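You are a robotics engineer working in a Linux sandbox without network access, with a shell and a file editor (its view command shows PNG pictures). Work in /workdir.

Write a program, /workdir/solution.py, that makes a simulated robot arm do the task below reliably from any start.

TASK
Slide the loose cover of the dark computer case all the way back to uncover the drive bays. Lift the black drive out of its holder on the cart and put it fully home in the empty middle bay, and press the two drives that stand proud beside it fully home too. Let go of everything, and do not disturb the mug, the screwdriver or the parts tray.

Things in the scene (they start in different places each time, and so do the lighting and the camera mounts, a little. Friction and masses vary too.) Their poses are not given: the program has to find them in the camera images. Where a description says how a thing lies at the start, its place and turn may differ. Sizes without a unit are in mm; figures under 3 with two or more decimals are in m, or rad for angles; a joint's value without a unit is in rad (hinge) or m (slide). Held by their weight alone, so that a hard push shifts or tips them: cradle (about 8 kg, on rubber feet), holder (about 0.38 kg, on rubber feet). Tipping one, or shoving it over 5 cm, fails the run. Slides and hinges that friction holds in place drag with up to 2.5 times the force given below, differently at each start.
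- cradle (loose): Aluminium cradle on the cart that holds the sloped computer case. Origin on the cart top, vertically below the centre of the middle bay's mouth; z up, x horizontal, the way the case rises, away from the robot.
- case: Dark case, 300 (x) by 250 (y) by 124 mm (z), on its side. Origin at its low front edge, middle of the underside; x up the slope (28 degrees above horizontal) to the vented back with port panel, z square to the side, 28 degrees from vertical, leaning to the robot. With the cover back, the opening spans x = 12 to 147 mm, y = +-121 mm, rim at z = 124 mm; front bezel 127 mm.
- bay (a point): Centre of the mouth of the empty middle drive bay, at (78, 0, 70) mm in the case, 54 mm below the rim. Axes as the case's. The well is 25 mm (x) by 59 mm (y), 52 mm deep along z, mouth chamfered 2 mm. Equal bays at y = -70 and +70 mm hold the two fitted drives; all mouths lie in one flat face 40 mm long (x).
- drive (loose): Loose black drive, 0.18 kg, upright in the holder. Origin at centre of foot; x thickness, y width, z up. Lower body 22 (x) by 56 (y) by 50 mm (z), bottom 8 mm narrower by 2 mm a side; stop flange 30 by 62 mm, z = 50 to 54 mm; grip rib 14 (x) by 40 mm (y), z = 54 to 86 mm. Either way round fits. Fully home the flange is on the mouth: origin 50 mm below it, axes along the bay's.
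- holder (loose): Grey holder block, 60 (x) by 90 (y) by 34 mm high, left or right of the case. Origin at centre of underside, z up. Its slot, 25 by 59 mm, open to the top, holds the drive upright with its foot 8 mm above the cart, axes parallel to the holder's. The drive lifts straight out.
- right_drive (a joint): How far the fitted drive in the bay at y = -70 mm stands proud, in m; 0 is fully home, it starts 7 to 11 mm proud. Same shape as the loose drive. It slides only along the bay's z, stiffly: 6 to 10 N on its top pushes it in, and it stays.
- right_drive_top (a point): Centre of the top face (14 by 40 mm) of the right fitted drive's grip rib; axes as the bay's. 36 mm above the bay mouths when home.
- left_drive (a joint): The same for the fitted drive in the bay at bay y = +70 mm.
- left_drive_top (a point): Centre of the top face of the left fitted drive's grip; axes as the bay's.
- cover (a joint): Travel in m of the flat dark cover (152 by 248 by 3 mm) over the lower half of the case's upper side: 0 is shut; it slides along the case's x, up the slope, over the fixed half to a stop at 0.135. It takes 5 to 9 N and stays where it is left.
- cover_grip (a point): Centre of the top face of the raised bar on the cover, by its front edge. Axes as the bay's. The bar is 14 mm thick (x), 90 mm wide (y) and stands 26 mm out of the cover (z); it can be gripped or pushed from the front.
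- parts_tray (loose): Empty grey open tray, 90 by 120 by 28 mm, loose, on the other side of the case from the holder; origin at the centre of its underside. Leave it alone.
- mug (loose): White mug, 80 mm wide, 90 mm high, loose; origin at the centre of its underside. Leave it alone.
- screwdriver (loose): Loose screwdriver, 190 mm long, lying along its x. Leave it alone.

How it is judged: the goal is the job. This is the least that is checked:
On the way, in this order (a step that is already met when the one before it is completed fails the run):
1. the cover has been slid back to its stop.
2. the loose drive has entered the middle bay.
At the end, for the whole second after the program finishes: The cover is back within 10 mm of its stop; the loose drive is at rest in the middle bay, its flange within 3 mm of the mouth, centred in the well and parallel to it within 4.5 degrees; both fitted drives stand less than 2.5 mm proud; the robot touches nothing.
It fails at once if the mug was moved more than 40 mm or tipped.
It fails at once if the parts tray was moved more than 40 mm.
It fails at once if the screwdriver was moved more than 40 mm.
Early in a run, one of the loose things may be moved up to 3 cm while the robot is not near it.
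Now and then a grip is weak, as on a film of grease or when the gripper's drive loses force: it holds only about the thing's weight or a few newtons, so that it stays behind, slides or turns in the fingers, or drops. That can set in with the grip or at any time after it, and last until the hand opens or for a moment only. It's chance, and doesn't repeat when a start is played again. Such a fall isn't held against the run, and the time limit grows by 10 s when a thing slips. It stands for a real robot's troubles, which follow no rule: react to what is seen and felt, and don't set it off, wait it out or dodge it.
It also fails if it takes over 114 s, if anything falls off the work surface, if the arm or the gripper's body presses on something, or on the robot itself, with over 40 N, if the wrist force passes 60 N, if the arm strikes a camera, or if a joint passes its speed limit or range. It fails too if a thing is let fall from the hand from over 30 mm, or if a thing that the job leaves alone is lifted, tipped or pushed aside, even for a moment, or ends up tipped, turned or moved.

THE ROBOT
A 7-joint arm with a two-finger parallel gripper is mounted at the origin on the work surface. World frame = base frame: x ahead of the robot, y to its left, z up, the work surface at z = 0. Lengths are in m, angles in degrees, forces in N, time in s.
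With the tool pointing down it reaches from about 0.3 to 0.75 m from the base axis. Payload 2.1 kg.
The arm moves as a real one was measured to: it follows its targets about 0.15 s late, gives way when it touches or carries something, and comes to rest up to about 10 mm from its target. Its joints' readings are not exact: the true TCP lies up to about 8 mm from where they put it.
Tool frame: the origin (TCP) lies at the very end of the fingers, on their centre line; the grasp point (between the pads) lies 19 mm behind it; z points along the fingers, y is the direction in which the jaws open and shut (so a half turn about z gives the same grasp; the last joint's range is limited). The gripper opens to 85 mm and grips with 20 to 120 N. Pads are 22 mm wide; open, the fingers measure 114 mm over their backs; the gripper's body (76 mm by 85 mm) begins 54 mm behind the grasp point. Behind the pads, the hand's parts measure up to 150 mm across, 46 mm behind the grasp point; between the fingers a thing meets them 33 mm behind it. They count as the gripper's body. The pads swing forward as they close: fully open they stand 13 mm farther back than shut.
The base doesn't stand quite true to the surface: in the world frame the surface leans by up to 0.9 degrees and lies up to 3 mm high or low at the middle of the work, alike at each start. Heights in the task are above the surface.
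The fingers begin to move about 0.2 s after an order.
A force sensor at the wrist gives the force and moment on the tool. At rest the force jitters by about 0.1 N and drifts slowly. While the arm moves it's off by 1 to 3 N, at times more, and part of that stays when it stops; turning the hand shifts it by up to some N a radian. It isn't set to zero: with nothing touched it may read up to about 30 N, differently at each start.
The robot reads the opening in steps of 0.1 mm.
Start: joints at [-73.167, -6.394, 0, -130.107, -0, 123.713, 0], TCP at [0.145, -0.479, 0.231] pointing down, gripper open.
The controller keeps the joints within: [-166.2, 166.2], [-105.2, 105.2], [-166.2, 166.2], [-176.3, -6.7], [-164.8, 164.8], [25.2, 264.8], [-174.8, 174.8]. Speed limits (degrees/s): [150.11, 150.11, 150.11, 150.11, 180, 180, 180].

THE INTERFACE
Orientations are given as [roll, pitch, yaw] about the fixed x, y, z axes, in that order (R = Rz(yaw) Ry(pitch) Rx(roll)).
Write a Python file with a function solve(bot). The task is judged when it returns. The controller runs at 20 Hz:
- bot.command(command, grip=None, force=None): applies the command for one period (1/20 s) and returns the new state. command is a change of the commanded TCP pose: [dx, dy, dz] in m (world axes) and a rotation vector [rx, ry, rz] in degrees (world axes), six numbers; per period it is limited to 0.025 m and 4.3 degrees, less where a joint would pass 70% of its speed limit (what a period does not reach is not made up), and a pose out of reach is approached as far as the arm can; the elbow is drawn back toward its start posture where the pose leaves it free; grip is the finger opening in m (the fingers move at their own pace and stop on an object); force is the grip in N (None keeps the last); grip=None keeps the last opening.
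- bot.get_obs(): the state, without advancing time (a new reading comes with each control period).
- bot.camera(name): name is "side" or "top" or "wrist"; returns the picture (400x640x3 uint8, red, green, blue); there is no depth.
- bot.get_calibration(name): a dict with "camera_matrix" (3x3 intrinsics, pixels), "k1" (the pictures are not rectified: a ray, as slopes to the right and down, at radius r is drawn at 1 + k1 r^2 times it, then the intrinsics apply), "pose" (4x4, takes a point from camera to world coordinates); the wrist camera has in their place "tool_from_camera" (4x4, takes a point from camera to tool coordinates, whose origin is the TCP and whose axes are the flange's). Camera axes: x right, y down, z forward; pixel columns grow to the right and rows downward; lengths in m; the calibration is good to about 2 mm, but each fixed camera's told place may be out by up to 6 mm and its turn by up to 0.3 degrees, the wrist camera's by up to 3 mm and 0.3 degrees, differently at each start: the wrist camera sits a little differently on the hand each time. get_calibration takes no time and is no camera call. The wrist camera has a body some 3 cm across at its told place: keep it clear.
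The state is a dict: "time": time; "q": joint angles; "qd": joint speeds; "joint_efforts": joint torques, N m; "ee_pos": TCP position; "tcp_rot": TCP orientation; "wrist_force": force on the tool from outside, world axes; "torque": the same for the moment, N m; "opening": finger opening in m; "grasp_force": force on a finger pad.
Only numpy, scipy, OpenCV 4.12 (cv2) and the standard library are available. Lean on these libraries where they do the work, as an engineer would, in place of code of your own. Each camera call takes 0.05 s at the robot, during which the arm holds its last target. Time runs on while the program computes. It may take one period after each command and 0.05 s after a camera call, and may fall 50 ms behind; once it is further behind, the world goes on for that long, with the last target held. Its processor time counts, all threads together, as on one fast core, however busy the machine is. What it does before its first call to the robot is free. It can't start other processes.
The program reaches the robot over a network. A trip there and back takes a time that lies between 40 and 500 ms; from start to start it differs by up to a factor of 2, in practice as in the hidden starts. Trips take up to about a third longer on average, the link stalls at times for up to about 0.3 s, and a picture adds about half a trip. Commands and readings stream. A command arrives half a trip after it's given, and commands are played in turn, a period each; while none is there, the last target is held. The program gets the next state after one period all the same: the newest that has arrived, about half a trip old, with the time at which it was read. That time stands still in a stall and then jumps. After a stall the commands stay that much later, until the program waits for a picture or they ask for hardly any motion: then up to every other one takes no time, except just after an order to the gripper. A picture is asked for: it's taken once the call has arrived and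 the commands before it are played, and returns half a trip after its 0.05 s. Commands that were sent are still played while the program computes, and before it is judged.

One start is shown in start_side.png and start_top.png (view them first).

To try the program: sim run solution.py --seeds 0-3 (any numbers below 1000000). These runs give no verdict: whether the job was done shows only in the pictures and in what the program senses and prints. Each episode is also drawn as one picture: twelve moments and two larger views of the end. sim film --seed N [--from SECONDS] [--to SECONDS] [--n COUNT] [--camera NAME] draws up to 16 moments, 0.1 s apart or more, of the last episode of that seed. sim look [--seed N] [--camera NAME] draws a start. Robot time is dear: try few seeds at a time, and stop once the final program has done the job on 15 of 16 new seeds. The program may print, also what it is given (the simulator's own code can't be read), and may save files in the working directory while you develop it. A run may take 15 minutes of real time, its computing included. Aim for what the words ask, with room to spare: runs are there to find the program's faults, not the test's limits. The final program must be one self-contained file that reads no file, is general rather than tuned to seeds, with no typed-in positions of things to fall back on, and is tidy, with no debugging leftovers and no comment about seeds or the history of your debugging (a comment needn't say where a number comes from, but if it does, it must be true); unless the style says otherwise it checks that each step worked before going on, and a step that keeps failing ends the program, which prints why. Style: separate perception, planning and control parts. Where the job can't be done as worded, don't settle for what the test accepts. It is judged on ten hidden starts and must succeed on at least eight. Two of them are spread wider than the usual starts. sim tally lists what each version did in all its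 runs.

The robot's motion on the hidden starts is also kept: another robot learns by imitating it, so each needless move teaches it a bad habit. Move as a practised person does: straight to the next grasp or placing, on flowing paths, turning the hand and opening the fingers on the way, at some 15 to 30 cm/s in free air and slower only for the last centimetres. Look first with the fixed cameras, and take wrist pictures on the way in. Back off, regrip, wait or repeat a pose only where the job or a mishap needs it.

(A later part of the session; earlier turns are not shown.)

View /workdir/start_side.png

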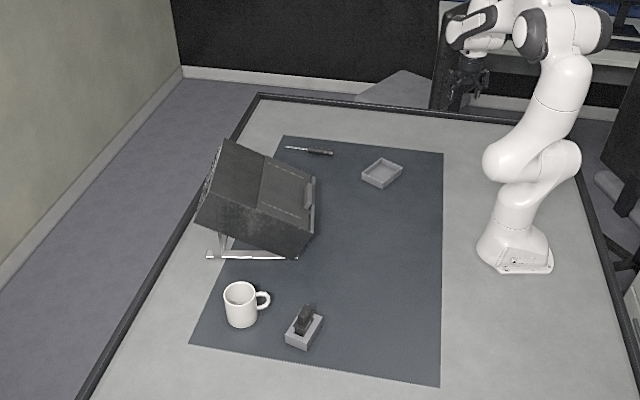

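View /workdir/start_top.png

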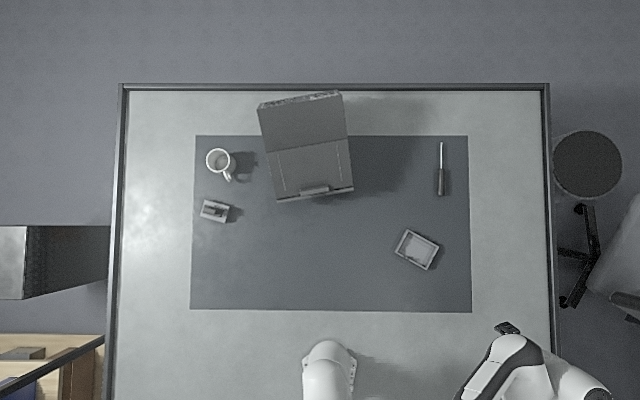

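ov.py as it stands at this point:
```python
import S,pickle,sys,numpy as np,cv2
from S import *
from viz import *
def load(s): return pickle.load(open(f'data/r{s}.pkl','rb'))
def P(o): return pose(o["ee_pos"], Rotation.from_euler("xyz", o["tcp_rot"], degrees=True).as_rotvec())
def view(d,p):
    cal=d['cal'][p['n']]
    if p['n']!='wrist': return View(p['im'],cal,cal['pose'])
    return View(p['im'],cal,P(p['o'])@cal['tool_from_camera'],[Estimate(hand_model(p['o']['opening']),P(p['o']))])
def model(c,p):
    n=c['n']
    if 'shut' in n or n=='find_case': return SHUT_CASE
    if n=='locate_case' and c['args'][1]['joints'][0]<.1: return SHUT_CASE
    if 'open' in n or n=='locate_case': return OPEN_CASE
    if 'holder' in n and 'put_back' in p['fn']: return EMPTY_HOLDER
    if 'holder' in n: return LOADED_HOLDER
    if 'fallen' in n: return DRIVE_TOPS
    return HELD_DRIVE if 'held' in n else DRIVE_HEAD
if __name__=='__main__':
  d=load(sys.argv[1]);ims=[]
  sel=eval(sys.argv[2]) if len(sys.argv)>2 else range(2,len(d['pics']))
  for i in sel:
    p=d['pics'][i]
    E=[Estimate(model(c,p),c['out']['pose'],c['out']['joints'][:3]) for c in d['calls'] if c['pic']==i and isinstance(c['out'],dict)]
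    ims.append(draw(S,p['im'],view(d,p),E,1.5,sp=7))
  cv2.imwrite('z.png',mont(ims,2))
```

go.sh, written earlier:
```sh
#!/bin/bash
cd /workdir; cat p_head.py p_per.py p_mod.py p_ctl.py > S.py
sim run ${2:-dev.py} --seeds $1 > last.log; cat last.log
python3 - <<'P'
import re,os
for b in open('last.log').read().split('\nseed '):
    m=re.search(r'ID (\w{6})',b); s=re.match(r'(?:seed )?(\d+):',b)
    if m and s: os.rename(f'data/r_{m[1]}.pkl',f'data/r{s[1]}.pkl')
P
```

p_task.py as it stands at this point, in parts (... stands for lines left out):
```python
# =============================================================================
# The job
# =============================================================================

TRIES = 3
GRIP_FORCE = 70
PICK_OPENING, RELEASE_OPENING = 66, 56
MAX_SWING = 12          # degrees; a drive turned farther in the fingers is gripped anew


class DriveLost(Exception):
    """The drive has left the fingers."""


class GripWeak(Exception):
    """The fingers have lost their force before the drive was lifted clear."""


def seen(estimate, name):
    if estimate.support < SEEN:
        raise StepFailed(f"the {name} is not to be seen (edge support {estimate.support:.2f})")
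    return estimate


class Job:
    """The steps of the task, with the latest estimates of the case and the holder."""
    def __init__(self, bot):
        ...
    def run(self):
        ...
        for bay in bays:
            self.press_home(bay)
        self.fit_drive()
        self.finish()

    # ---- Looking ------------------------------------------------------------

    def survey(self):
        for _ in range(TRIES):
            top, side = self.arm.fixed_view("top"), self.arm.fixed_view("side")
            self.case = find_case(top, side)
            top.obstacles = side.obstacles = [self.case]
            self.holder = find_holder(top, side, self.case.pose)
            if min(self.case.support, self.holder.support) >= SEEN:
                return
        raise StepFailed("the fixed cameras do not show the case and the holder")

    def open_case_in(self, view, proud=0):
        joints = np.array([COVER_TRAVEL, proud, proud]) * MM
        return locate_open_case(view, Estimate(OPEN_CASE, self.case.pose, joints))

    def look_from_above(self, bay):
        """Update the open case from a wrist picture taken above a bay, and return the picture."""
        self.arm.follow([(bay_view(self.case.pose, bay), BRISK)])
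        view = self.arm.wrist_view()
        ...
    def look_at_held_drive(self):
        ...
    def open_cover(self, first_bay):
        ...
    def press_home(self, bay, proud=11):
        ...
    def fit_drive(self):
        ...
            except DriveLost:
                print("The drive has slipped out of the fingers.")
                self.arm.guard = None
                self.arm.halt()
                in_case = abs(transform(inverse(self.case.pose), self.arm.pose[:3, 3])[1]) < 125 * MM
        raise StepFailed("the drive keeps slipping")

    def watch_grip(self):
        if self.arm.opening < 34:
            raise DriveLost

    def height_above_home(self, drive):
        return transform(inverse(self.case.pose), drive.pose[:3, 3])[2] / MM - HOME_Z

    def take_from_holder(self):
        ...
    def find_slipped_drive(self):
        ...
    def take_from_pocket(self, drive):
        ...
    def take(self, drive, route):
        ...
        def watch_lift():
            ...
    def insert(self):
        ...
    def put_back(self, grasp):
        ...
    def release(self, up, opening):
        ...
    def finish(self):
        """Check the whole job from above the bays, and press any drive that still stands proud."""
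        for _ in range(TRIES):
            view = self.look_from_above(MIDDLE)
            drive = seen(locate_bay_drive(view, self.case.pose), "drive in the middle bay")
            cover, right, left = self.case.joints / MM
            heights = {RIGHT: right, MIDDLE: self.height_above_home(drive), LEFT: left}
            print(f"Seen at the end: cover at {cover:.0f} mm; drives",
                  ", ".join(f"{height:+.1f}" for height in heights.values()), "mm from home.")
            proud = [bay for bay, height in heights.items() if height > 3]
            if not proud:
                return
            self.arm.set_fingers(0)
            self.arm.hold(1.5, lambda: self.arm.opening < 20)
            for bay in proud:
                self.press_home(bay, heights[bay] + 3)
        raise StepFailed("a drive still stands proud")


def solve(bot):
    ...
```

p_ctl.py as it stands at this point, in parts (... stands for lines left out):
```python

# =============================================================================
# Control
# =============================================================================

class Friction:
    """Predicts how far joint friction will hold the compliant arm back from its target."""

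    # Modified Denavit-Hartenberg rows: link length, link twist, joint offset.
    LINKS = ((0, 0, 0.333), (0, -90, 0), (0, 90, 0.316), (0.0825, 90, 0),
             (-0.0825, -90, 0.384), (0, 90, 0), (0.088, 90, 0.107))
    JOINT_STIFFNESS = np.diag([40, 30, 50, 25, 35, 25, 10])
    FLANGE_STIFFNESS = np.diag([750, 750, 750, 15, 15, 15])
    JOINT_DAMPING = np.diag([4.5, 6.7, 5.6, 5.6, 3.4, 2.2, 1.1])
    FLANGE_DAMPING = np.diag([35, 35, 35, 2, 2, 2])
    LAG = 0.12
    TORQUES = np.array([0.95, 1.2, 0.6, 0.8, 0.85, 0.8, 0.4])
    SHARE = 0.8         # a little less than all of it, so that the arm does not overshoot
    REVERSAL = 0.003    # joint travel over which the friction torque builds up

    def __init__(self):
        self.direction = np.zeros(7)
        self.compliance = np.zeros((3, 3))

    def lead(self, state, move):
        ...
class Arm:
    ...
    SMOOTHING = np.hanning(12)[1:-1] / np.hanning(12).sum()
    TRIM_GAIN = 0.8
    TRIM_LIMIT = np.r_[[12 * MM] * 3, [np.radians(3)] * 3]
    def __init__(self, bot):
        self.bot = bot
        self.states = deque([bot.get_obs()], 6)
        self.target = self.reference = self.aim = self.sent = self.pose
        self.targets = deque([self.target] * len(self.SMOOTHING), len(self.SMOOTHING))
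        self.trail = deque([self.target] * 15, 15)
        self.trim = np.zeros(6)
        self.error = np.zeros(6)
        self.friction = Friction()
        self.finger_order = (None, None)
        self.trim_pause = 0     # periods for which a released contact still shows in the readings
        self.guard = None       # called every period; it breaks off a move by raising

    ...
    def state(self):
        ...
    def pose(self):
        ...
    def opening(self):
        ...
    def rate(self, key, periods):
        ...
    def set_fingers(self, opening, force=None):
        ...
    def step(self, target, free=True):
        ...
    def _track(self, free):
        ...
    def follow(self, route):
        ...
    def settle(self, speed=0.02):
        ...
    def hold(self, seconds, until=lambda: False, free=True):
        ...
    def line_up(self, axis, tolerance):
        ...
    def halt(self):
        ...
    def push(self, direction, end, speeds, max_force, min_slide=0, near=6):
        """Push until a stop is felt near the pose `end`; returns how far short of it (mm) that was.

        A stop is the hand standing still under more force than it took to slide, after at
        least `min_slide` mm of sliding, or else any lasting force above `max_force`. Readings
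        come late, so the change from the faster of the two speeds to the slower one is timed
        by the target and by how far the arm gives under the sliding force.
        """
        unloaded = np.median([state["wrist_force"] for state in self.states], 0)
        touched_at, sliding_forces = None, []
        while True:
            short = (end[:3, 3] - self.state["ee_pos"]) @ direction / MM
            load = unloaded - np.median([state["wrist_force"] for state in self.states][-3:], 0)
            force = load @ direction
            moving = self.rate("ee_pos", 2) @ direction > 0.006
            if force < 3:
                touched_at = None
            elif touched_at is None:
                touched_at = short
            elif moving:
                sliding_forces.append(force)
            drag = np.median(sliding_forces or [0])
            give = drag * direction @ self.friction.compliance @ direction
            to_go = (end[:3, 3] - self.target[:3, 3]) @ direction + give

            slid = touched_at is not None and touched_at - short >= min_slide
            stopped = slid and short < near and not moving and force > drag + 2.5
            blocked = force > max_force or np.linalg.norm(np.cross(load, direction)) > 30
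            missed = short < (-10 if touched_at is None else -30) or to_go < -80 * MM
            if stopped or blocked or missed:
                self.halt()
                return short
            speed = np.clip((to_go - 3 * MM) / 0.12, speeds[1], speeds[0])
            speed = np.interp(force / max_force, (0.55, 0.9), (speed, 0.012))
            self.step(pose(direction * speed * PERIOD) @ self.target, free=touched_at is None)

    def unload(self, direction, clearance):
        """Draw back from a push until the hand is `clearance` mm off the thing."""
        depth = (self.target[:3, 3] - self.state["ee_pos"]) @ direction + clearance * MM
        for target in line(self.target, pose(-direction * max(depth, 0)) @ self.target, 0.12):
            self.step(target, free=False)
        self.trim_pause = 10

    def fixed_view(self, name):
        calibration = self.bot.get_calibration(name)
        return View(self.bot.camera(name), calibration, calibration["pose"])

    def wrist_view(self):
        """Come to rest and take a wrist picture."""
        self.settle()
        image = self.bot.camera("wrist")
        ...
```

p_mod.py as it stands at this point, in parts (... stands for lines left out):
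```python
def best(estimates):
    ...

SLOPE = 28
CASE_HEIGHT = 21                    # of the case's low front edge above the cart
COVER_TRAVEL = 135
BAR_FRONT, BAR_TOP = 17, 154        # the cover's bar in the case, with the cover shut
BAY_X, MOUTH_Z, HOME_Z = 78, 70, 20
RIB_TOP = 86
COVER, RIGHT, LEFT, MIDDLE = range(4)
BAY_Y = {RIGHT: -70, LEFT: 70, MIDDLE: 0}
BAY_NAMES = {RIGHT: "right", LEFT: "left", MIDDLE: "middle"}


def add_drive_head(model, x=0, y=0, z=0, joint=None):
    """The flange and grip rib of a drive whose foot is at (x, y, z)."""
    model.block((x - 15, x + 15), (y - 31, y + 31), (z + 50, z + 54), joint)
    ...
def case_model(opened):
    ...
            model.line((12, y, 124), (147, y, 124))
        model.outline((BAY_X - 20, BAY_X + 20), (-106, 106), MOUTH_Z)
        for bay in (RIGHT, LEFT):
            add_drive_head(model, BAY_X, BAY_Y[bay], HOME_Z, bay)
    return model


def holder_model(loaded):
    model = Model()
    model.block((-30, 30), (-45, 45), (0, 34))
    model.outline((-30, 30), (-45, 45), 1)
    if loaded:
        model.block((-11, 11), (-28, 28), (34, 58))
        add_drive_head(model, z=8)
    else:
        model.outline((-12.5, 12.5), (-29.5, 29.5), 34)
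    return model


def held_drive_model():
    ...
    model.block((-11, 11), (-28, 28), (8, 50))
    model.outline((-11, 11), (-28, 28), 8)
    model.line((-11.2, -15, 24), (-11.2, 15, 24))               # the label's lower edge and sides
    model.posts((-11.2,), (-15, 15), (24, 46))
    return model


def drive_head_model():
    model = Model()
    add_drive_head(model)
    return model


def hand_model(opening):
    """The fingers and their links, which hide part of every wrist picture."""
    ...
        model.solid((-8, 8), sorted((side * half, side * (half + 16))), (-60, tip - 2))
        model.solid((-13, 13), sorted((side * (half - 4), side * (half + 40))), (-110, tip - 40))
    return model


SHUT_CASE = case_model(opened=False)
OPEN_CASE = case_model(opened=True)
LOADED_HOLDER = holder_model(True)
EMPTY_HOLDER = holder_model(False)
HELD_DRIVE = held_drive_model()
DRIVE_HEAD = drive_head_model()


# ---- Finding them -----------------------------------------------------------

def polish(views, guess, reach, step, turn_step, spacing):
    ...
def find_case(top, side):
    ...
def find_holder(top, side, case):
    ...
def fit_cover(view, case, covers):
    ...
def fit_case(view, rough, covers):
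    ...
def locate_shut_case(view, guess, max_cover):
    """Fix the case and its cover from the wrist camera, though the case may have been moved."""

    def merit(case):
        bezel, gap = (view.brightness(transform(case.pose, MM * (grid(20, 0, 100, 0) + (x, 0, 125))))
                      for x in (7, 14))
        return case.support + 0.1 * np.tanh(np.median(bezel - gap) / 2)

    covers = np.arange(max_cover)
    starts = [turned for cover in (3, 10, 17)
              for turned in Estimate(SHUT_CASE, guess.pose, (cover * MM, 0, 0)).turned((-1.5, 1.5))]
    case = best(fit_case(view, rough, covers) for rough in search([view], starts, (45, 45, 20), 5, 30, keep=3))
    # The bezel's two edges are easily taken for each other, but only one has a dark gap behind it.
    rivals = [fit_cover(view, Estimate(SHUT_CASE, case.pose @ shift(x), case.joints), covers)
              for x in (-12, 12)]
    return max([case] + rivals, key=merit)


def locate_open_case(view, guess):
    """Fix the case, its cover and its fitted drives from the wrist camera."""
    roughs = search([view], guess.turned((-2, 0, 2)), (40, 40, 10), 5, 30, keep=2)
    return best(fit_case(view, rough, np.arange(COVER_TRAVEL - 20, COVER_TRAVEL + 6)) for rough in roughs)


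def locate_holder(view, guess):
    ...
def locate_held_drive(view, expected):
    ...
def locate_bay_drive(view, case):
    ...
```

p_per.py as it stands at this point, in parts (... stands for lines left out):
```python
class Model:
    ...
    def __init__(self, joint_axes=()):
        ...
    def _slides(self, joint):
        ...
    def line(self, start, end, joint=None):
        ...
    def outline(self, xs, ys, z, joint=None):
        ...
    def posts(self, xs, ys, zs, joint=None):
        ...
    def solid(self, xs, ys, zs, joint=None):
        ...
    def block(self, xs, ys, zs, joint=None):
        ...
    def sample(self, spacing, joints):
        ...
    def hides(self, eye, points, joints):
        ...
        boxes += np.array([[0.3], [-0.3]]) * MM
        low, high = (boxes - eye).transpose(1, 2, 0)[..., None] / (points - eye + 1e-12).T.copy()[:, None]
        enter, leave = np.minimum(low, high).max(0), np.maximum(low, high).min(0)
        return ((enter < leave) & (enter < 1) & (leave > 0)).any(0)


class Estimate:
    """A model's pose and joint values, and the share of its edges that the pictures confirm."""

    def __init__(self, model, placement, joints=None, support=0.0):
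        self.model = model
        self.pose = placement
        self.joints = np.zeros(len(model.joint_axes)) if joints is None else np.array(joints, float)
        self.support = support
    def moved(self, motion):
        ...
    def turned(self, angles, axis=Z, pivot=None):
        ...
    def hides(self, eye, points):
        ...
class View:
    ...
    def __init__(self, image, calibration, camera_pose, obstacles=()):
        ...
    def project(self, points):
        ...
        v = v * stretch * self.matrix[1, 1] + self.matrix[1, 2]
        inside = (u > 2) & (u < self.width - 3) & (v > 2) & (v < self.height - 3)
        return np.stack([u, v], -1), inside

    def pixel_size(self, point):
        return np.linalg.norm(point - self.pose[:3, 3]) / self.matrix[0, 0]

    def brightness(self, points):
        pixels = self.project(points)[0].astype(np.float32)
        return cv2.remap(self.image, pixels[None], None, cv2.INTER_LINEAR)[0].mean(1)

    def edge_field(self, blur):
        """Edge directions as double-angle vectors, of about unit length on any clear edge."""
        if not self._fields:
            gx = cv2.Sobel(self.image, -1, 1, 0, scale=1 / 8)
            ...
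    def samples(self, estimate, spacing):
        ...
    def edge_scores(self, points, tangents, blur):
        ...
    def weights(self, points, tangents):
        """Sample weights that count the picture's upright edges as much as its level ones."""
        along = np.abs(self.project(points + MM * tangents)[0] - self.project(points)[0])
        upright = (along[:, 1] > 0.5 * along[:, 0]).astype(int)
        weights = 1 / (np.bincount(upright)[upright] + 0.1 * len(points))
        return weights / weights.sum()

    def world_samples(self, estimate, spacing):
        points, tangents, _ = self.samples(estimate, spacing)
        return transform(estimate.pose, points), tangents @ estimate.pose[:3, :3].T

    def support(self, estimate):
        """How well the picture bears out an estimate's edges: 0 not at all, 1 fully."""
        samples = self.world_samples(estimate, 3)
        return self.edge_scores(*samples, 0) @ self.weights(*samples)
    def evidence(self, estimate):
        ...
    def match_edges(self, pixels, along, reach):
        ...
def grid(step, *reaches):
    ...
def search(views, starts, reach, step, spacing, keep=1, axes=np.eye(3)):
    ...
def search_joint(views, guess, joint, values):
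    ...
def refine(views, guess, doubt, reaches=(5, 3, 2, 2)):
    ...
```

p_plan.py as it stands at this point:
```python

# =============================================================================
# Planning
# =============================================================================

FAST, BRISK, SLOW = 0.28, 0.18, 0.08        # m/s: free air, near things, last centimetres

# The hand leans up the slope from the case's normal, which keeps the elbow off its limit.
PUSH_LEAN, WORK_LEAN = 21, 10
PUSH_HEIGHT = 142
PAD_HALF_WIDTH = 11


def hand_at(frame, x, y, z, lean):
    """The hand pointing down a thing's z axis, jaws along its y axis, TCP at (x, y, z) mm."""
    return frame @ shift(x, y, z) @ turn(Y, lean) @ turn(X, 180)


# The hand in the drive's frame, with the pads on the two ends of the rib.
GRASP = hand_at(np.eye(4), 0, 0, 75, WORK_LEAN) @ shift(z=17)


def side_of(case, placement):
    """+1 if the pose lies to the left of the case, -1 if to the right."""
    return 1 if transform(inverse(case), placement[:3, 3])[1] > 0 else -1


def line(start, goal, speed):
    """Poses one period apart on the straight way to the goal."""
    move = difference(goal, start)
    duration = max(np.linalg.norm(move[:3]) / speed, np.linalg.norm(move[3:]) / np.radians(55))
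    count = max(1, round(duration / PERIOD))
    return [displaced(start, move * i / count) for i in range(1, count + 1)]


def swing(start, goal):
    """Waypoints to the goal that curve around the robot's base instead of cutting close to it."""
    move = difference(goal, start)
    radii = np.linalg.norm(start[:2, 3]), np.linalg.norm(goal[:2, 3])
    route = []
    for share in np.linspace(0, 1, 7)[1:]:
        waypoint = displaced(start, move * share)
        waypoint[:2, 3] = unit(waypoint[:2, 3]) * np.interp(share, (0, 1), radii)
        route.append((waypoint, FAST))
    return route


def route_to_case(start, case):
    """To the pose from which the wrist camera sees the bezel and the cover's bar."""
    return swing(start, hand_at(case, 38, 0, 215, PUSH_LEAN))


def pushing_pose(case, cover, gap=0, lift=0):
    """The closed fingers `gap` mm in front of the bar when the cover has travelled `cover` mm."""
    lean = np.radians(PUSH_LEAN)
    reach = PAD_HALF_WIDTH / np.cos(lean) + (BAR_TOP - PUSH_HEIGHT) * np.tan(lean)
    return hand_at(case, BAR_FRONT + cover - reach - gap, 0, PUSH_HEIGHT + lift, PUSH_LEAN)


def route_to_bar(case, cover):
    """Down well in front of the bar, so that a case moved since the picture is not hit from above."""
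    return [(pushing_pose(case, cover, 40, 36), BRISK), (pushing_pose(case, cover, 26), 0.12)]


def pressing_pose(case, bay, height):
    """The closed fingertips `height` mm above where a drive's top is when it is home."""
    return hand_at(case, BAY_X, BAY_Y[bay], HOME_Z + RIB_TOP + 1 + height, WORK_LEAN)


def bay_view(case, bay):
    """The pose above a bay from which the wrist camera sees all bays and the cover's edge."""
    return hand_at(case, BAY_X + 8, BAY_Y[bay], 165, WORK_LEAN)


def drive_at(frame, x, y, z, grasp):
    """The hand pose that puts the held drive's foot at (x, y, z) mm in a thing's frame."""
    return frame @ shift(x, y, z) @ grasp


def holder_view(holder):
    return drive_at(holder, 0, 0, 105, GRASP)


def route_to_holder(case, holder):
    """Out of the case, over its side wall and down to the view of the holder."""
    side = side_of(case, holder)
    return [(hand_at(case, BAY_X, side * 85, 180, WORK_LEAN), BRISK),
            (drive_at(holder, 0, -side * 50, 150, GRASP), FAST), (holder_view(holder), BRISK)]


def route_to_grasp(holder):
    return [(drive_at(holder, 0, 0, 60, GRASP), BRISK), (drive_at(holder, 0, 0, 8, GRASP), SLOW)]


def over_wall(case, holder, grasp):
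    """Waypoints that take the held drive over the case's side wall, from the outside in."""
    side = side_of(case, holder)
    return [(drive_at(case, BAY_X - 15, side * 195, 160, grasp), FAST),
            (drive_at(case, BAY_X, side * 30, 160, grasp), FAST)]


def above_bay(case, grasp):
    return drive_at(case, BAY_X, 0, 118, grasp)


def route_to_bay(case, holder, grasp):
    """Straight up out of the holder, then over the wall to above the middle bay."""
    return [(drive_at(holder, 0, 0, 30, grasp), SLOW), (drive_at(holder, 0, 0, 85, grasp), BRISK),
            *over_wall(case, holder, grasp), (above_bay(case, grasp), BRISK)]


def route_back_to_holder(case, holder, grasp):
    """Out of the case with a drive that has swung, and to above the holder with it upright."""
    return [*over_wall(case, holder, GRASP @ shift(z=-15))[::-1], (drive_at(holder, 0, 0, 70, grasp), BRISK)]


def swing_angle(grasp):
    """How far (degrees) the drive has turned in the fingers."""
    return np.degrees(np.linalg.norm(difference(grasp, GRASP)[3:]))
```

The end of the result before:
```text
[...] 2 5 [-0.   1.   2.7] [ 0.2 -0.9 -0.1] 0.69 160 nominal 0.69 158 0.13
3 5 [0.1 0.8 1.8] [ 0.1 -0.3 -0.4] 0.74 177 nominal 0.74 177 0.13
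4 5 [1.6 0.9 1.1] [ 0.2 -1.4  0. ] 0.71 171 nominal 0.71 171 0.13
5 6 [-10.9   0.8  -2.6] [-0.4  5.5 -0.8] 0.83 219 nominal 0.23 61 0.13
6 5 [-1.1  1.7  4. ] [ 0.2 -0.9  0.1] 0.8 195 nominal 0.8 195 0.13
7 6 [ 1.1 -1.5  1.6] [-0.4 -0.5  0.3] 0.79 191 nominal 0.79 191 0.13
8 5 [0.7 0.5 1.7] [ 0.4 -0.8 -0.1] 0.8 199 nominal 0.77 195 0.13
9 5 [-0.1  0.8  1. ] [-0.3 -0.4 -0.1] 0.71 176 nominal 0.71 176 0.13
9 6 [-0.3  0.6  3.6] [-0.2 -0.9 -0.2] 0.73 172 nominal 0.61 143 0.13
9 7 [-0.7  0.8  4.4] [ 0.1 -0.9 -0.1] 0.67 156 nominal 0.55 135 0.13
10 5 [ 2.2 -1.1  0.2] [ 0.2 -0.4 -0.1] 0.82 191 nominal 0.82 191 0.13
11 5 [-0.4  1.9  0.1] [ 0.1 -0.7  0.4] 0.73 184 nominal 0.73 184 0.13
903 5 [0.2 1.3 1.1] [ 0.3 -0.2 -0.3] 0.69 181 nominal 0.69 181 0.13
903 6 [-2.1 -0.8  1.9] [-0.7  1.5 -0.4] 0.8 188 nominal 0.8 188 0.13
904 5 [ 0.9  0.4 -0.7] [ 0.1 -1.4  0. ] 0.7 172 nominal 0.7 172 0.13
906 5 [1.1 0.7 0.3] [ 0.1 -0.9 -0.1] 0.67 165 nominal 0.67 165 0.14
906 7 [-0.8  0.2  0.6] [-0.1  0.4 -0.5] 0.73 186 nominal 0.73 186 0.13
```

```bash
cd /workdir; sed -i 's/(1.3 if/(1.25 if/' p_mod.py; ./go.sh 8 askew.py; cp data/r8.pkl data/r908.pkl; cp data/keep_r8.pkl data/r8.pkl; python3 ov.py 908 "range(5,min(11,len(d['pics'])))"
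```

View /workdir/z.png

```text
seed 8: ran (49.5 s, 1.49 s of it while the program computed)
  peaks (forces smoothed over 0.04 s; joint_speed as a share of its limit): {'wrist_N': 30.11, 'joint_speed': 0.39}
  printed:
    Cover: felt to stop at 135 mm, seen at 134 mm.
    Right drive: felt to stop -0.6 mm from home.
    Left drive: felt to stop +1.1 mm from home.
    The drive has turned 32 degrees in the fingers.
    Loose drive: felt to stop -0.2 mm from home.
    Seen at the end: cover at 135 mm; drives -0.7, -1.8, +0.8 mm from home.
    Done: the cover is back and all three drives are home.
    sup case:0.71/0.28 holder:0.56/0.21 shut_case:0.75/0.34 open_case:0.79/0.17 holder:0.74/0.26 held_drive:0.70/0.16 held_drive:0.81/0.14 holder:0.73/0.19 holder:0.78/0.30 held_drive:0.80/0.15 open_case:0.80/0.18 open_case:0.78/0.22 bay_drive:0.72/0.02
    moved [array([26.6,  3.6,  2.9]), array([1. , 2.5, 0.8]), array([9.8, 5.2, 4. ]), array([-2.8,  3.5,  1.9]), array([ 0.4, -0.9, -1.7]), array([-2.4,  1.4,  1.3]), array([-0.6,  0.3,  0.1])]
    ID 5f4479
seed 8 drawn, picture: /workdir/pics/film_42_8.png
1 run
```

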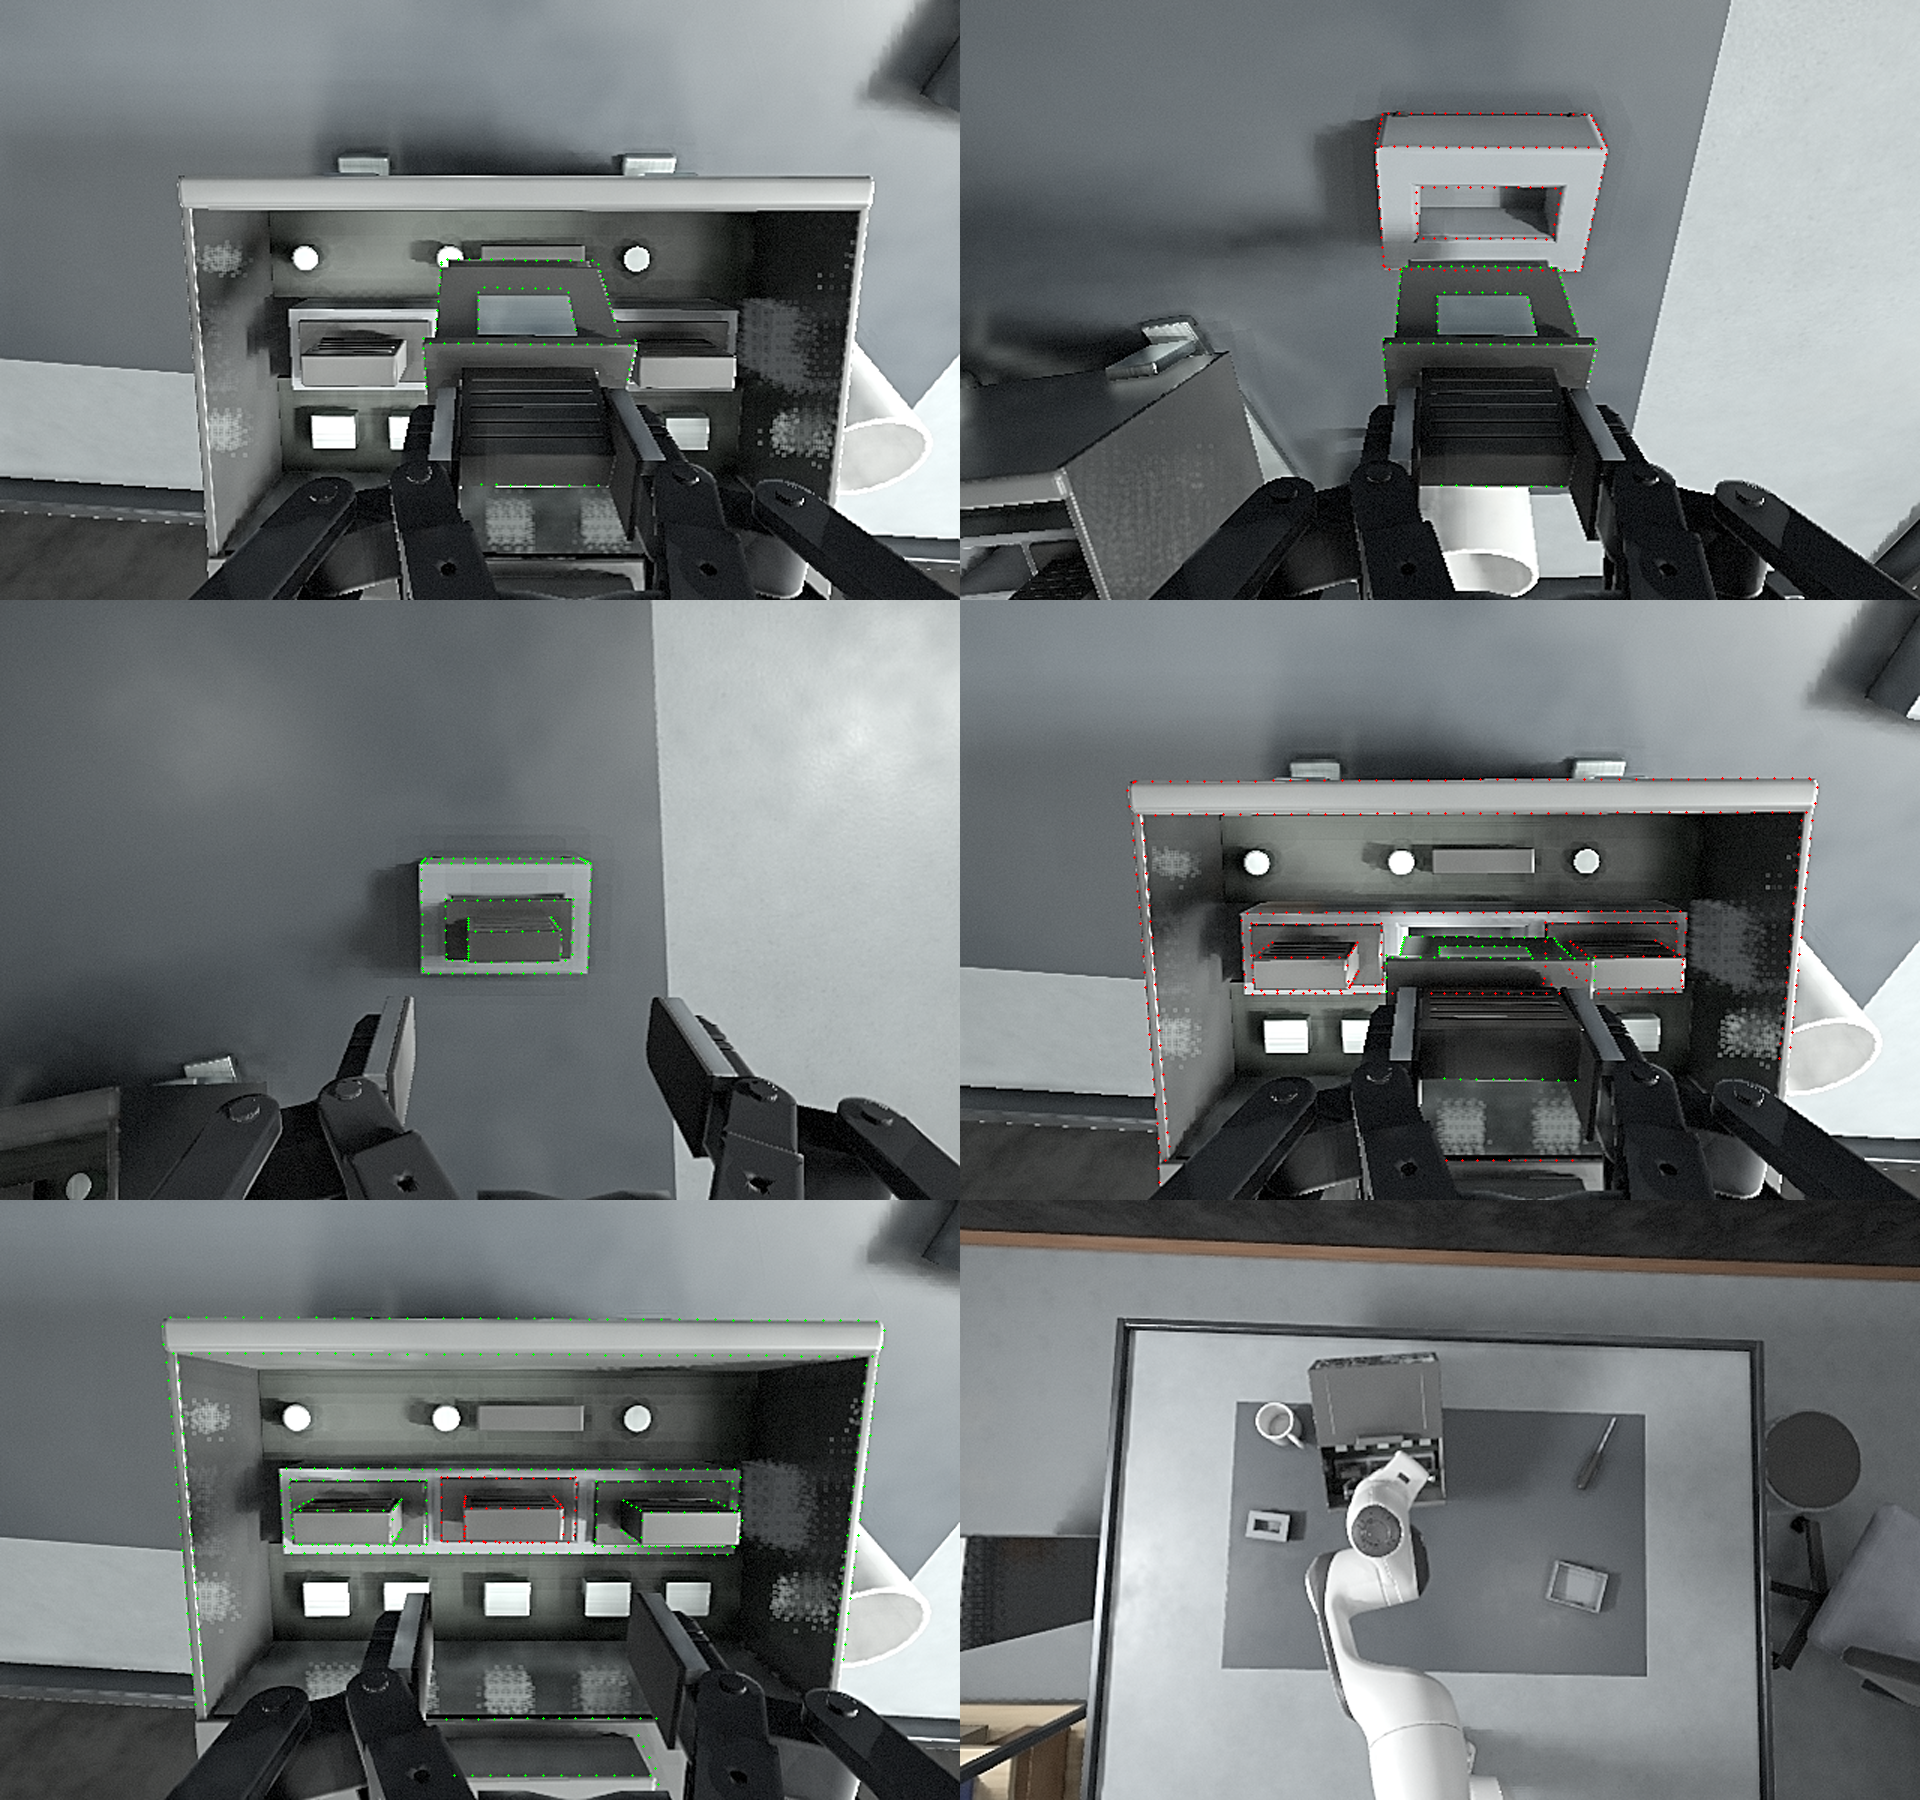

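```bash
cd /workdir; python3 - <<'E'
def sub(f,a,b,n=1):
    s=open(f).read(); assert s.count(a)==n,(f,a,s.count(a)); open(f,'w').write(s.replace(a,b))
c,t,m,p,l='p_ctl.py','p_task.py','p_mod.py','p_per.py','p_plan.py'
sub(t,"if height > 3]","if height > MAX_PROUD[bay]]")
sub(t,"MAX_SWING = 12 ","MAX_PROUD = {RIGHT: 2, MIDDLE: 3, LEFT: 2}      # mm; a drive seen higher is pressed again\nMAX_SWING = 12 ")
sub(t,'''def seen(estimate, name):
''','''def seen(estimate, name):
    """The estimate, if the picture bears it out."""
''')
sub(t,'''    def survey(self):
''','''    def survey(self):
        """Find the case and the holder with the fixed cameras."""
''')
sub(t,'''    def open_case_in(self, view, proud=0):
''','''    def open_case_in(self, view, proud=0):
        """The open case in a wrist picture, its fitted drives expected `proud` mm out."""
''')
sub(t,'''    def watch_grip(self):
''','''    def watch_grip(self):
        """The fingers close past the rib's width only if the drive has left them."""
''')
sub(c,'''    """Predicts how far joint friction will hold the compliant arm back from its target."""''','''    """Predicts how far joint friction and damping will hold the compliant arm back."""''')
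sub(c,"    JOINT_STIFFNESS =","    # Joint and flange springs and dampers of the arm's servo, in SI units.\n    JOINT_STIFFNESS =")
sub(c,"    LAG = 0.12\n    TORQUES = np.array([0.95, 1.2, 0.6, 0.8, 0.85, 0.8, 0.4])\n    SHARE = 0.8         # a little less than all of it, so that the arm does not overshoot","    TORQUES = np.array([0.95, 1.2, 0.6, 0.8, 0.85, 0.8, 0.4])       # dry friction, N m\n    LAG = 0.12          # s; a plain delay keeps the hand on its path and is left alone\n    SHARE = 0.8         # of the friction is made up for, so that the arm does not overshoot")
sub(c,'''        self.target = self.reference = self.aim = self.sent = self.pose
''','''        # The planned pose; smoothed; with the trim added; and as last commanded, with the lead added.
        self.target = self.reference = self.aim = self.sent = self.pose
''')
sub(c,'''        """Push until a stop is felt near the pose `end`; returns how far short of it (mm) that was.

        A stop is the hand standing still under more force than it took to slide, after at
        least `min_slide` mm of sliding, or else any lasting force above `max_force`. Readings
        come late, so the change from the faster of the two speeds to the slower one is timed
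        by the target and by how far the arm gives under the sliding force.
''','''        """Push toward the pose `end` until a stop is felt; returns how far short of it (mm) that was.

        A stop is the hand standing still within `near` mm of the end, under more force than it
        took to slide, after at least `min_slide` mm of sliding; or else any lasting force above
        `max_force`. Readings come late, so the change from the faster of the two speeds to the
        slower one is timed by the target and by how far the arm gives under the sliding force.
''')
sub(c,'''    def fixed_view(self, name):
''','''    def fixed_view(self, name):
        """Take a picture with a fixed camera."""
''')
sub(m,"def holder_model(loaded):\n",'def holder_model(loaded):\n    """The holder block, with the drive in it or with its slot empty."""\n')
sub(m,"def drive_head_model():\n",'def drive_head_model():\n    """What shows of a drive that stands in a bay or in the holder."""\n')
sub(m,"def holds_drive(view, holder):\n",'def holds_drive(view, holder):\n    """Whether the drive stands in the holder at the given pose."""\n')
sub(m,"LOADED_HOLDER = holder_model(True)\nEMPTY_HOLDER = holder_model(False)","LOADED_HOLDER = holder_model(loaded=True)\nEMPTY_HOLDER = holder_model(loaded=False)")
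sub(m,'''    case = best(fit_case(view, rough, covers) for rough in search([view], starts, (45, 45, 20), 5, 30, keep=3))
''','''    roughs = search([view], starts, (45, 45, 20), 5, 30, keep=3)
    case = best(fit_case(view, rough, covers) for rough in roughs)
''')
sub(m,'''    return best(fit_case(view, rough, np.arange(COVER_TRAVEL - 20, COVER_TRAVEL + 6)) for rough in roughs)''','''    return best(fit_case(view, rough, COVER_TRAVEL + np.arange(-20, 6)) for rough in roughs)''')
sub(m,"COVER, RIGHT, LEFT, MIDDLE = range(4)\n","COVER, RIGHT, LEFT = range(3)        # the case's joints; RIGHT and LEFT also name the bays\nMIDDLE = 3\n")
sub(p,'''"""A model's pose and joint values, and the share of its edges that the pictures confirm."""''','''"""A model's pose and joint values, and how well the pictures bear them out."""''')
sub(p,'''    def brightness(self, points):
''','''    def brightness(self, points):
        """The picture's grey level at world points."""
''')
sub(p,'''    def world_samples(self, estimate, spacing):
''','''    def world_samples(self, estimate, spacing):
        """The model's visible edge points and their directions (world frame)."""
''')
sub(l,"def holder_view(holder):\n",'def holder_view(holder):\n    """The pose on the way down to the drive from which the wrist camera sees the holder."""\n')
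sub(l,"def route_to_grasp(drive):\n",'def route_to_grasp(drive):\n    """Down the drive\'s axis until the pads are beside its rib."""\n')
sub(l,"def above_bay(case, grasp):\n",'def above_bay(case, grasp):\n    """The pose on the way down to the bay from which the wrist camera sees both bay and drive."""\n')
E
cat p_head.py p_per.py p_mod.py p_plan.py p_ctl.py p_task.py > solution.py; awk 'length>104{print FILENAME": "FNR": "length}' solution.py; python3 -m pyflakes solution.py 2>&1 | head; wc -l solution.py; sed -n '/^# ---- The things/,/^# Control/p' solution.py
```

```text
solution.py: 127: 106
solution.py: 492: 105
solution.py: 667: 105
solution.py: 692: 108
solution.py: 819: 106
solution.py: 820: 106
1198 solution.py
# ---- The things -------------------------------------------------------------

SLOPE = 28
CASE_HEIGHT = 21                    # of the case's low front edge above the cart
COVER_TRAVEL = 135
BAR_FRONT, BAR_TOP = 17, 154        # the cover's bar in the case, with the cover shut
BAY_X, MOUTH_Z, HOME_Z = 78, 70, 20
RIB_TOP = 86
SLOT_FLOOR = 8                      # height of the drive's foot in the holder
SEEN = 0.3                          # the least edge support at which a thing counts as found
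COVER, RIGHT, LEFT = range(3)        # the case's joints; RIGHT and LEFT also name the bays
MIDDLE = 3
BAY_Y = {RIGHT: -70, LEFT: 70, MIDDLE: 0}
BAY_NAMES = {RIGHT: "right", LEFT: "left", MIDDLE: "middle"}


def add_drive_head(model, x=0, y=0, z=0, joint=None):
    """The flange and grip rib of a drive whose foot is at (x, y, z)."""
    model.block((x - 15, x + 15), (y - 31, y + 31), (z + 50, z + 54), joint)
    model.block((x - 7, x + 7), (y - 20, y + 20), (z + 54, z + RIB_TOP), joint)


def case_model(opened):
    """The case with its joints COVER, RIGHT and LEFT; opened, it shows the bays."""
    model = Model([X, Z, Z])
    model.solid((0, 300), (-125, 125), (0, 4))
    model.solid((0, 12), (-125, 125), (0, 125))
    model.solid((147, 300), (-125, 125), (0, 124))
    model.outline((0, 300), (-125, 125), 0)
    model.posts((0, 300), (-125, 125), (0, 124))
    model.outline((0, 12), (-125, 125), 125)
    model.line((300, -125, 124), (300, 125, 124))
    for side in (-1, 1):
        model.solid((0, 300), sorted((121 * side, 125 * side)), (0, 124))
        model.line((12, 125 * side, 124), (300, 125 * side, 124))
    model.solid((12, 164), (-124, 124), (125, 128), COVER)
    model.outline((12, 164), (-124, 124), 128, COVER)
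    for y in (-91.5, -88.5, 88.5, 91.5):
        model.line((40, y, 128.5), (140, y, 128.5), COVER)      # the cover's two ribs
    model.block((BAR_FRONT, BAR_FRONT + 14), (-45, 45), (128, BAR_TOP), COVER)
    if opened:
        for y in (-121, 121):
            model.line((12, y, 124), (147, y, 124))
        model.outline((BAY_X - 20, BAY_X + 20), (-106, 106), MOUTH_Z)
        for bay in (RIGHT, LEFT):
            add_drive_head(model, BAY_X, BAY_Y[bay], HOME_Z, bay)
    return model


def holder_model(loaded):
    """The holder block, with the drive in it or with its slot empty."""
    model = Model()
    model.block((-30, 30), (-45, 45), (0, 34))
    model.outline((-30, 30), (-45, 45), 1)
    if loaded:
        model.block((-11, 11), (-28, 28), (34, 58))
        add_drive_head(model, z=SLOT_FLOOR)
    else:
        model.outline((-12.5, 12.5), (-29.5, 29.5), 34)
    return model


def held_drive_model():
    """The drive's silhouette and label between the fingers; the ribbed faces are only clutter."""
    model = Model()
    model.solid((-7, 7), (-20, 20), (54, RIB_TOP))
    model.line((7, -20, RIB_TOP), (7, 20, RIB_TOP))
    model.block((-15, 15), (-31, 31), (50, 54))
    model.block((-11, 11), (-28, 28), (8, 50))
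    model.outline((-11, 11), (-28, 28), 8)
    model.line((-11.2, -15, 24), (-11.2, 15, 24))               # the label's lower edge and sides
    model.posts((-11.2,), (-15, 15), (24, 46))
    return model


def drive_head_model():
    """What shows of a drive that stands in a bay or in the holder."""
    model = Model()
    add_drive_head(model)
    return model


def drive_tops_model():
    """The top faces of the flange and the rib, all that shows of a drive seen from its end."""
    model = Model()
    model.solid((-7, 7), (-20, 20), (54, RIB_TOP))
    model.outline((-7, 7), (-20, 20), RIB_TOP)
    model.outline((-15, 15), (-31, 31), 54)
    return model


def hand_model(opening):
    """The fingers and their links, which hide part of every wrist picture."""
    model = Model()
    half, tip = opening / MM / 2, -13 * (opening / 0.085) ** 2
    for side in (-1, 1):
        model.solid((-11.5, 11.5), sorted((side * half, side * (half + 8))), (-60, tip))
        model.solid((-8, 8), sorted((side * half, side * (half + 16))), (-60, tip - 2))
        model.solid((-13, 13), sorted((side * (half - 4), side * (half + 40))), (-110, tip - 40))
    return model


SHUT_CASE = case_model(opened=False)
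OPEN_CASE = case_model(opened=True)
LOADED_HOLDER = holder_model(loaded=True)
EMPTY_HOLDER = holder_model(loaded=False)
HELD_DRIVE = held_drive_model()
DRIVE_HEAD = drive_head_model()
DRIVE_TOPS = drive_tops_model()


# ---- Finding them -----------------------------------------------------------

def polish(views, guess, reach, step, turn_step, spacing):
    """Search finely around a coarse find."""
    return search(views, guess.turned(np.arange(-1, 2) * turn_step), reach, step, spacing)[0]


def find_case(top, side):
    """Search the arm's reach for the case in the fixed cameras' pictures."""
    views = [top, side]
    guess = Estimate(SHUT_CASE, shift(550, 0, CASE_HEIGHT) @ turn(Y, -SLOPE), (8 * MM, 0, 0))
    rough = search([top], guess.turned(range(-32, 33, 4)), (190, 260, 0), 12, 18, keep=5)
    case = best(polish(views, start, (12, 12, 0), 4, 1.5, 8) for start in rough)
    case = search_joint(views, case, COVER, np.arange(0, 40, 2))
    return refine(views, case, (5, 5, 5, 0.5, 0.5, 1, 3, 0, 0), (3, 2, 2))


def find_holder(top, side, case):
    """Search both sides of the case for the holder with the drive in it."""
    views, rough = [top, side], []
    for sign in (-1, 1):
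        guess = Estimate(LOADED_HOLDER, pose(case[:3, 3] * (1, 1, 0)) @ shift(-80, sign * 340))
        rough += search([top], guess.turned(range(-45, 46, 15)), (180, 160, 0), 8, 7, keep=4)
    holder = best(polish(views, start, (9, 9, 0), 3, 5, 4) for start in rough)
    return refine(views, holder, (5, 5, 3, 0.3, 0.3, 4), (2, 2))


def fit_cover(view, case, covers):
    """Find the cover among the travels `covers` (mm) on a nearly known case, and refine both."""
    return refine([view], search_joint([view], case, COVER, covers),
                  (4, 4, 4, 0.7, 0.7, 1, 3, 2, 2), (6, 4, 2, 2))


def fit_case(view, rough, covers):
    """Fit the case and its cover from a coarse find."""
    starts = search_joint([view], rough, COVER, covers).turned((-1, 0, 1))
    return fit_cover(view, search([view], starts, (4, 8, 10), 2, 25, axes=rough.pose[:3, :3])[0], covers)


def locate_shut_case(view, guess, max_cover):
    """Fix the case and its cover from the wrist camera, though the case may have been moved."""

    def merit(case):
        bezel, gap = (view.brightness(transform(case.pose, MM * (grid(20, 0, 100, 0) + (x, 0, 125))))
                      for x in (7, 14))
        return case.support + 0.1 * np.tanh(np.median(bezel - gap) / 2)

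    covers = np.arange(max_cover)
    starts = [turned for cover in (3, 10, 17)
              for turned in Estimate(SHUT_CASE, guess.pose, (cover * MM, 0, 0)).turned((-1.5, 1.5))]
    roughs = search([view], starts, (45, 45, 20), 5, 30, keep=3)
    case = best(fit_case(view, rough, covers) for rough in roughs)
    # The bezel's two edges are easily taken for each other, but only one has a dark gap behind it.
    rivals = [fit_cover(view, Estimate(SHUT_CASE, case.pose @ shift(x), case.joints), covers)
              for x in (-12, 12)]
    return max([case] + rivals, key=merit)


def locate_open_case(view, guess):
    """Fix the case, its cover and its fitted drives from the wrist camera."""
    roughs = search([view], guess.turned((-2, 0, 2)), (40, 40, 10), 5, 30, keep=2)
    return best(fit_case(view, rough, COVER_TRAVEL + np.arange(-20, 6)) for rough in roughs)


def locate_holder(view, guess):
    """Fix the holder from the wrist camera, though it may have been moved."""
    rough = search([view], guess.turned(range(-15, 16, 5)), (50, 50, 10), 5, 18, keep=3)
    holder = best(polish([view], start, (6, 6, 8), 2, 2.5, 10) for start in rough)
    return refine([view], holder, (4, 4, 4, 0.7, 0.7, 2), (4, 3, 2, 2))


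def locate_held_drive(view, expected):
    """Fix the drive between the fingers, where it may have slid down or swung under its weight."""
    guess = Estimate(HELD_DRIVE, expected)
    slid = Estimate(HELD_DRIVE, expected @ shift(z=-8))
    starts = slid.turned(range(-10, 36, 5), expected[:3, 1], transform(expected, 70 * MM * Z))
    roughs = [search([view], [start], (6, 0, 14), 2, 5, axes=expected[:3, :3])[0] for start in starts]
    fits = [refine([view], start, (2, 1.5, 2, 0.7, 2, 1), (6, 4, 2, 2)) for start in [guess] + roughs]
    # The length of edge explained decides, with a lead for the drive being where it was gripped.
    return max(fits, key=lambda fit: view.evidence(fit) * (1.25 if fit is fits[0] else 1))


def locate_bay_drive(view, case):
    """Fix the drive in the middle bay, however far in it is."""
    guess = Estimate(DRIVE_HEAD, case @ shift(BAY_X, 0, HOME_Z + 18))
    rough = search([view], [guess], (2, 2, 20), 1, 5, axes=case[:3, :3])[0]
    return refine([view], rough, (1, 1, 3, 0.5, 1, 1), (3, 2, 2))



def locate_fallen_drive(view, case):
    """Search the pocket in front of the bays for a drive that leans upright on the front wall."""
    flanges = [case @ shift(28, 0, 97) @ turn(Y, pitch) @ turn(X, roll)
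               for pitch, roll in itertools.product(range(-12, 7, 6), range(-12, 13, 6))]
    starts = [Estimate(DRIVE_TOPS, flange @ shift(z=-52)) for flange in flanges]
    roughs = search([view], starts, (3, 87, 15), 3, 12, keep=4, axes=case[:3, :3])
    return best(refine([view], rough, (2, 3, 3, 5, 5, 5), (6, 5, 4, 3, 2, 2)) for rough in roughs)


def holds_drive(view, holder):
    """Whether the drive stands in the holder at the given pose."""
    return view.support(Estimate(DRIVE_HEAD, holder @ shift(z=SLOT_FLOOR))) >= SEEN

# =============================================================================
# Planning
# =============================================================================

FAST, BRISK, SLOW = 0.28, 0.18, 0.08        # m/s: free air, near things, last centimetres

# The hand leans up the slope from the case's normal, which keeps the elbow off its limit.
PUSH_LEAN, WORK_LEAN = 21, 10
PUSH_HEIGHT = 142
PAD_HALF_WIDTH = 11


def hand_at(frame, x, y, z, lean):
    """The hand pointing down a thing's z axis, jaws along its y axis, TCP at (x, y, z) mm."""
    return frame @ shift(x, y, z) @ turn(Y, lean) @ turn(X, 180)


# The hand in the drive's frame, with the pads on the two ends of the rib.
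GRASP = hand_at(np.eye(4), 0, 0, 75, WORK_LEAN) @ shift(z=17)


def side_of(case, placement):
    """+1 if the pose lies to the left of the case, -1 if to the right."""
    return 1 if transform(inverse(case), placement[:3, 3])[1] > 0 else -1


def line(start, goal, speed):
    """Poses one period apart on the straight way to the goal."""
    move = difference(goal, start)
    duration = max(np.linalg.norm(move[:3]) / speed, np.linalg.norm(move[3:]) / np.radians(55))
    count = max(1, round(duration / PERIOD))
    return [displaced(start, move * i / count) for i in range(1, count + 1)]


def swing(start, goal):
    """Waypoints to the goal that curve around the robot's base instead of cutting close to it."""
    move = difference(goal, start)
    radii = np.linalg.norm(start[:2, 3]), np.linalg.norm(goal[:2, 3])
    route = []
    for share in np.linspace(0, 1, 7)[1:]:
        waypoint = displaced(start, move * share)
        waypoint[:2, 3] = unit(waypoint[:2, 3]) * np.interp(share, (0, 1), radii)
        route.append((waypoint, FAST))
    return route


def route_to_case(start, case):
    """To the pose from which the wrist camera sees the bezel and the cover's bar."""
    return swing(start, hand_at(case, 38, 0, 215, PUSH_LEAN))


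def pushing_pose(case, cover, gap=0, lift=0):
    """The closed fingers `gap` mm in front of the bar when the cover has travelled `cover` mm."""
    lean = np.radians(PUSH_LEAN)
    reach = PAD_HALF_WIDTH / np.cos(lean) + (BAR_TOP - PUSH_HEIGHT) * np.tan(lean)
    return hand_at(case, BAR_FRONT + cover - reach - gap, 0, PUSH_HEIGHT + lift, PUSH_LEAN)


def route_to_bar(case, cover):
    """Down well in front of the bar, so that a case moved since the picture is not hit from above."""
    return [(pushing_pose(case, cover, 40, 36), BRISK), (pushing_pose(case, cover, 26), 0.12)]


def pressing_pose(case, bay, height):
    """The closed fingertips `height` mm above where a drive's top is when it is home."""
    return hand_at(case, BAY_X, BAY_Y[bay], HOME_Z + RIB_TOP + 1 + height, WORK_LEAN)


def bay_view(case, bay):
    """The pose above a bay from which the wrist camera sees all bays and the cover's edge."""
    return hand_at(case, BAY_X + 8, BAY_Y[bay], 165, WORK_LEAN)


def drive_at(frame, x, y, z, grasp):
    """The hand pose that puts the held drive's foot at (x, y, z) mm in a thing's frame."""
    return frame @ shift(x, y, z) @ grasp


def holder_view(holder):
    """The pose on the way down to the drive from which the wrist camera sees the holder."""
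    return drive_at(holder, 0, 0, 105, GRASP)


def route_out_of_case(case, holder):
    """Over the case's side wall, toward the view of the holder."""
    side = side_of(case, holder)
    return [(hand_at(case, BAY_X, side * 85, 180, WORK_LEAN), BRISK),
            (drive_at(holder, 0, -side * 50, 150, GRASP), FAST)]


def route_to_grasp(drive):
    """Down the drive's axis until the pads are beside its rib."""
    return [(drive_at(drive, 0, 0, 52, GRASP), BRISK), (drive @ GRASP, SLOW)]


def over_wall(case, holder, grasp):
    """Waypoints that take the held drive over the case's side wall, from the outside in."""
    side = side_of(case, holder)
    return [(drive_at(case, BAY_X - 15, side * 195, 160, grasp), FAST),
            (drive_at(case, BAY_X, side * 30, 160, grasp), FAST)]


def above_bay(case, grasp):
    """The pose on the way down to the bay from which the wrist camera sees both bay and drive."""
    return drive_at(case, BAY_X, 0, 118, grasp)


def inserting_pose(case, height, grasp):
    """The held drive `height` mm above home, aimed 1 mm up the slope as the arm hangs low going down."""
    return drive_at(case, BAY_X + 1, 0, HOME_Z + height, grasp)


def route_from_holder(case, holder):
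    """Straight up out of the holder, then over the wall to above the middle bay."""
    return [(drive_at(holder, 0, 0, 30, GRASP), SLOW), (drive_at(holder, 0, 0, 85, GRASP), BRISK),
            *over_wall(case, holder, GRASP), (above_bay(case, GRASP), BRISK)]


def route_back_to_holder(case, holder, grasp):
    """Out of the case with a drive that has swung, and to above the holder with it upright."""
    way_out = over_wall(case, holder, GRASP @ shift(z=-15))[::-1]
    return [*way_out, (drive_at(holder, 0, 0, 70, grasp), BRISK)]


def clear_of_bezel(case, drive):
    """The pose to grip a fallen drive for: its own, turned about the rib if it leans to the bezel."""
    pitch = np.degrees(np.arcsin(drive[:3, 2] @ case[:3, 0]))
    return drive @ shift(z=70) @ turn(Y, -min(pitch, 0)) @ shift(z=-70)


def route_from_pocket(case, drive):
    """Up out of the pocket in front of the bays, and to above the middle bay."""
    x, y, z = transform(inverse(case), drive[:3, 3]) / MM
    return [(drive_at(case, x + 6, y, z + 25, GRASP), SLOW), (drive_at(case, x + 12, y, 125, GRASP), BRISK),
            (above_bay(case, GRASP), BRISK)]


def swing_angle(grasp):
    """How far (degrees) the drive has turned in the fingers."""
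    return np.degrees(np.linalg.norm(difference(grasp, GRASP)[3:]))


# =============================================================================
# Control
```

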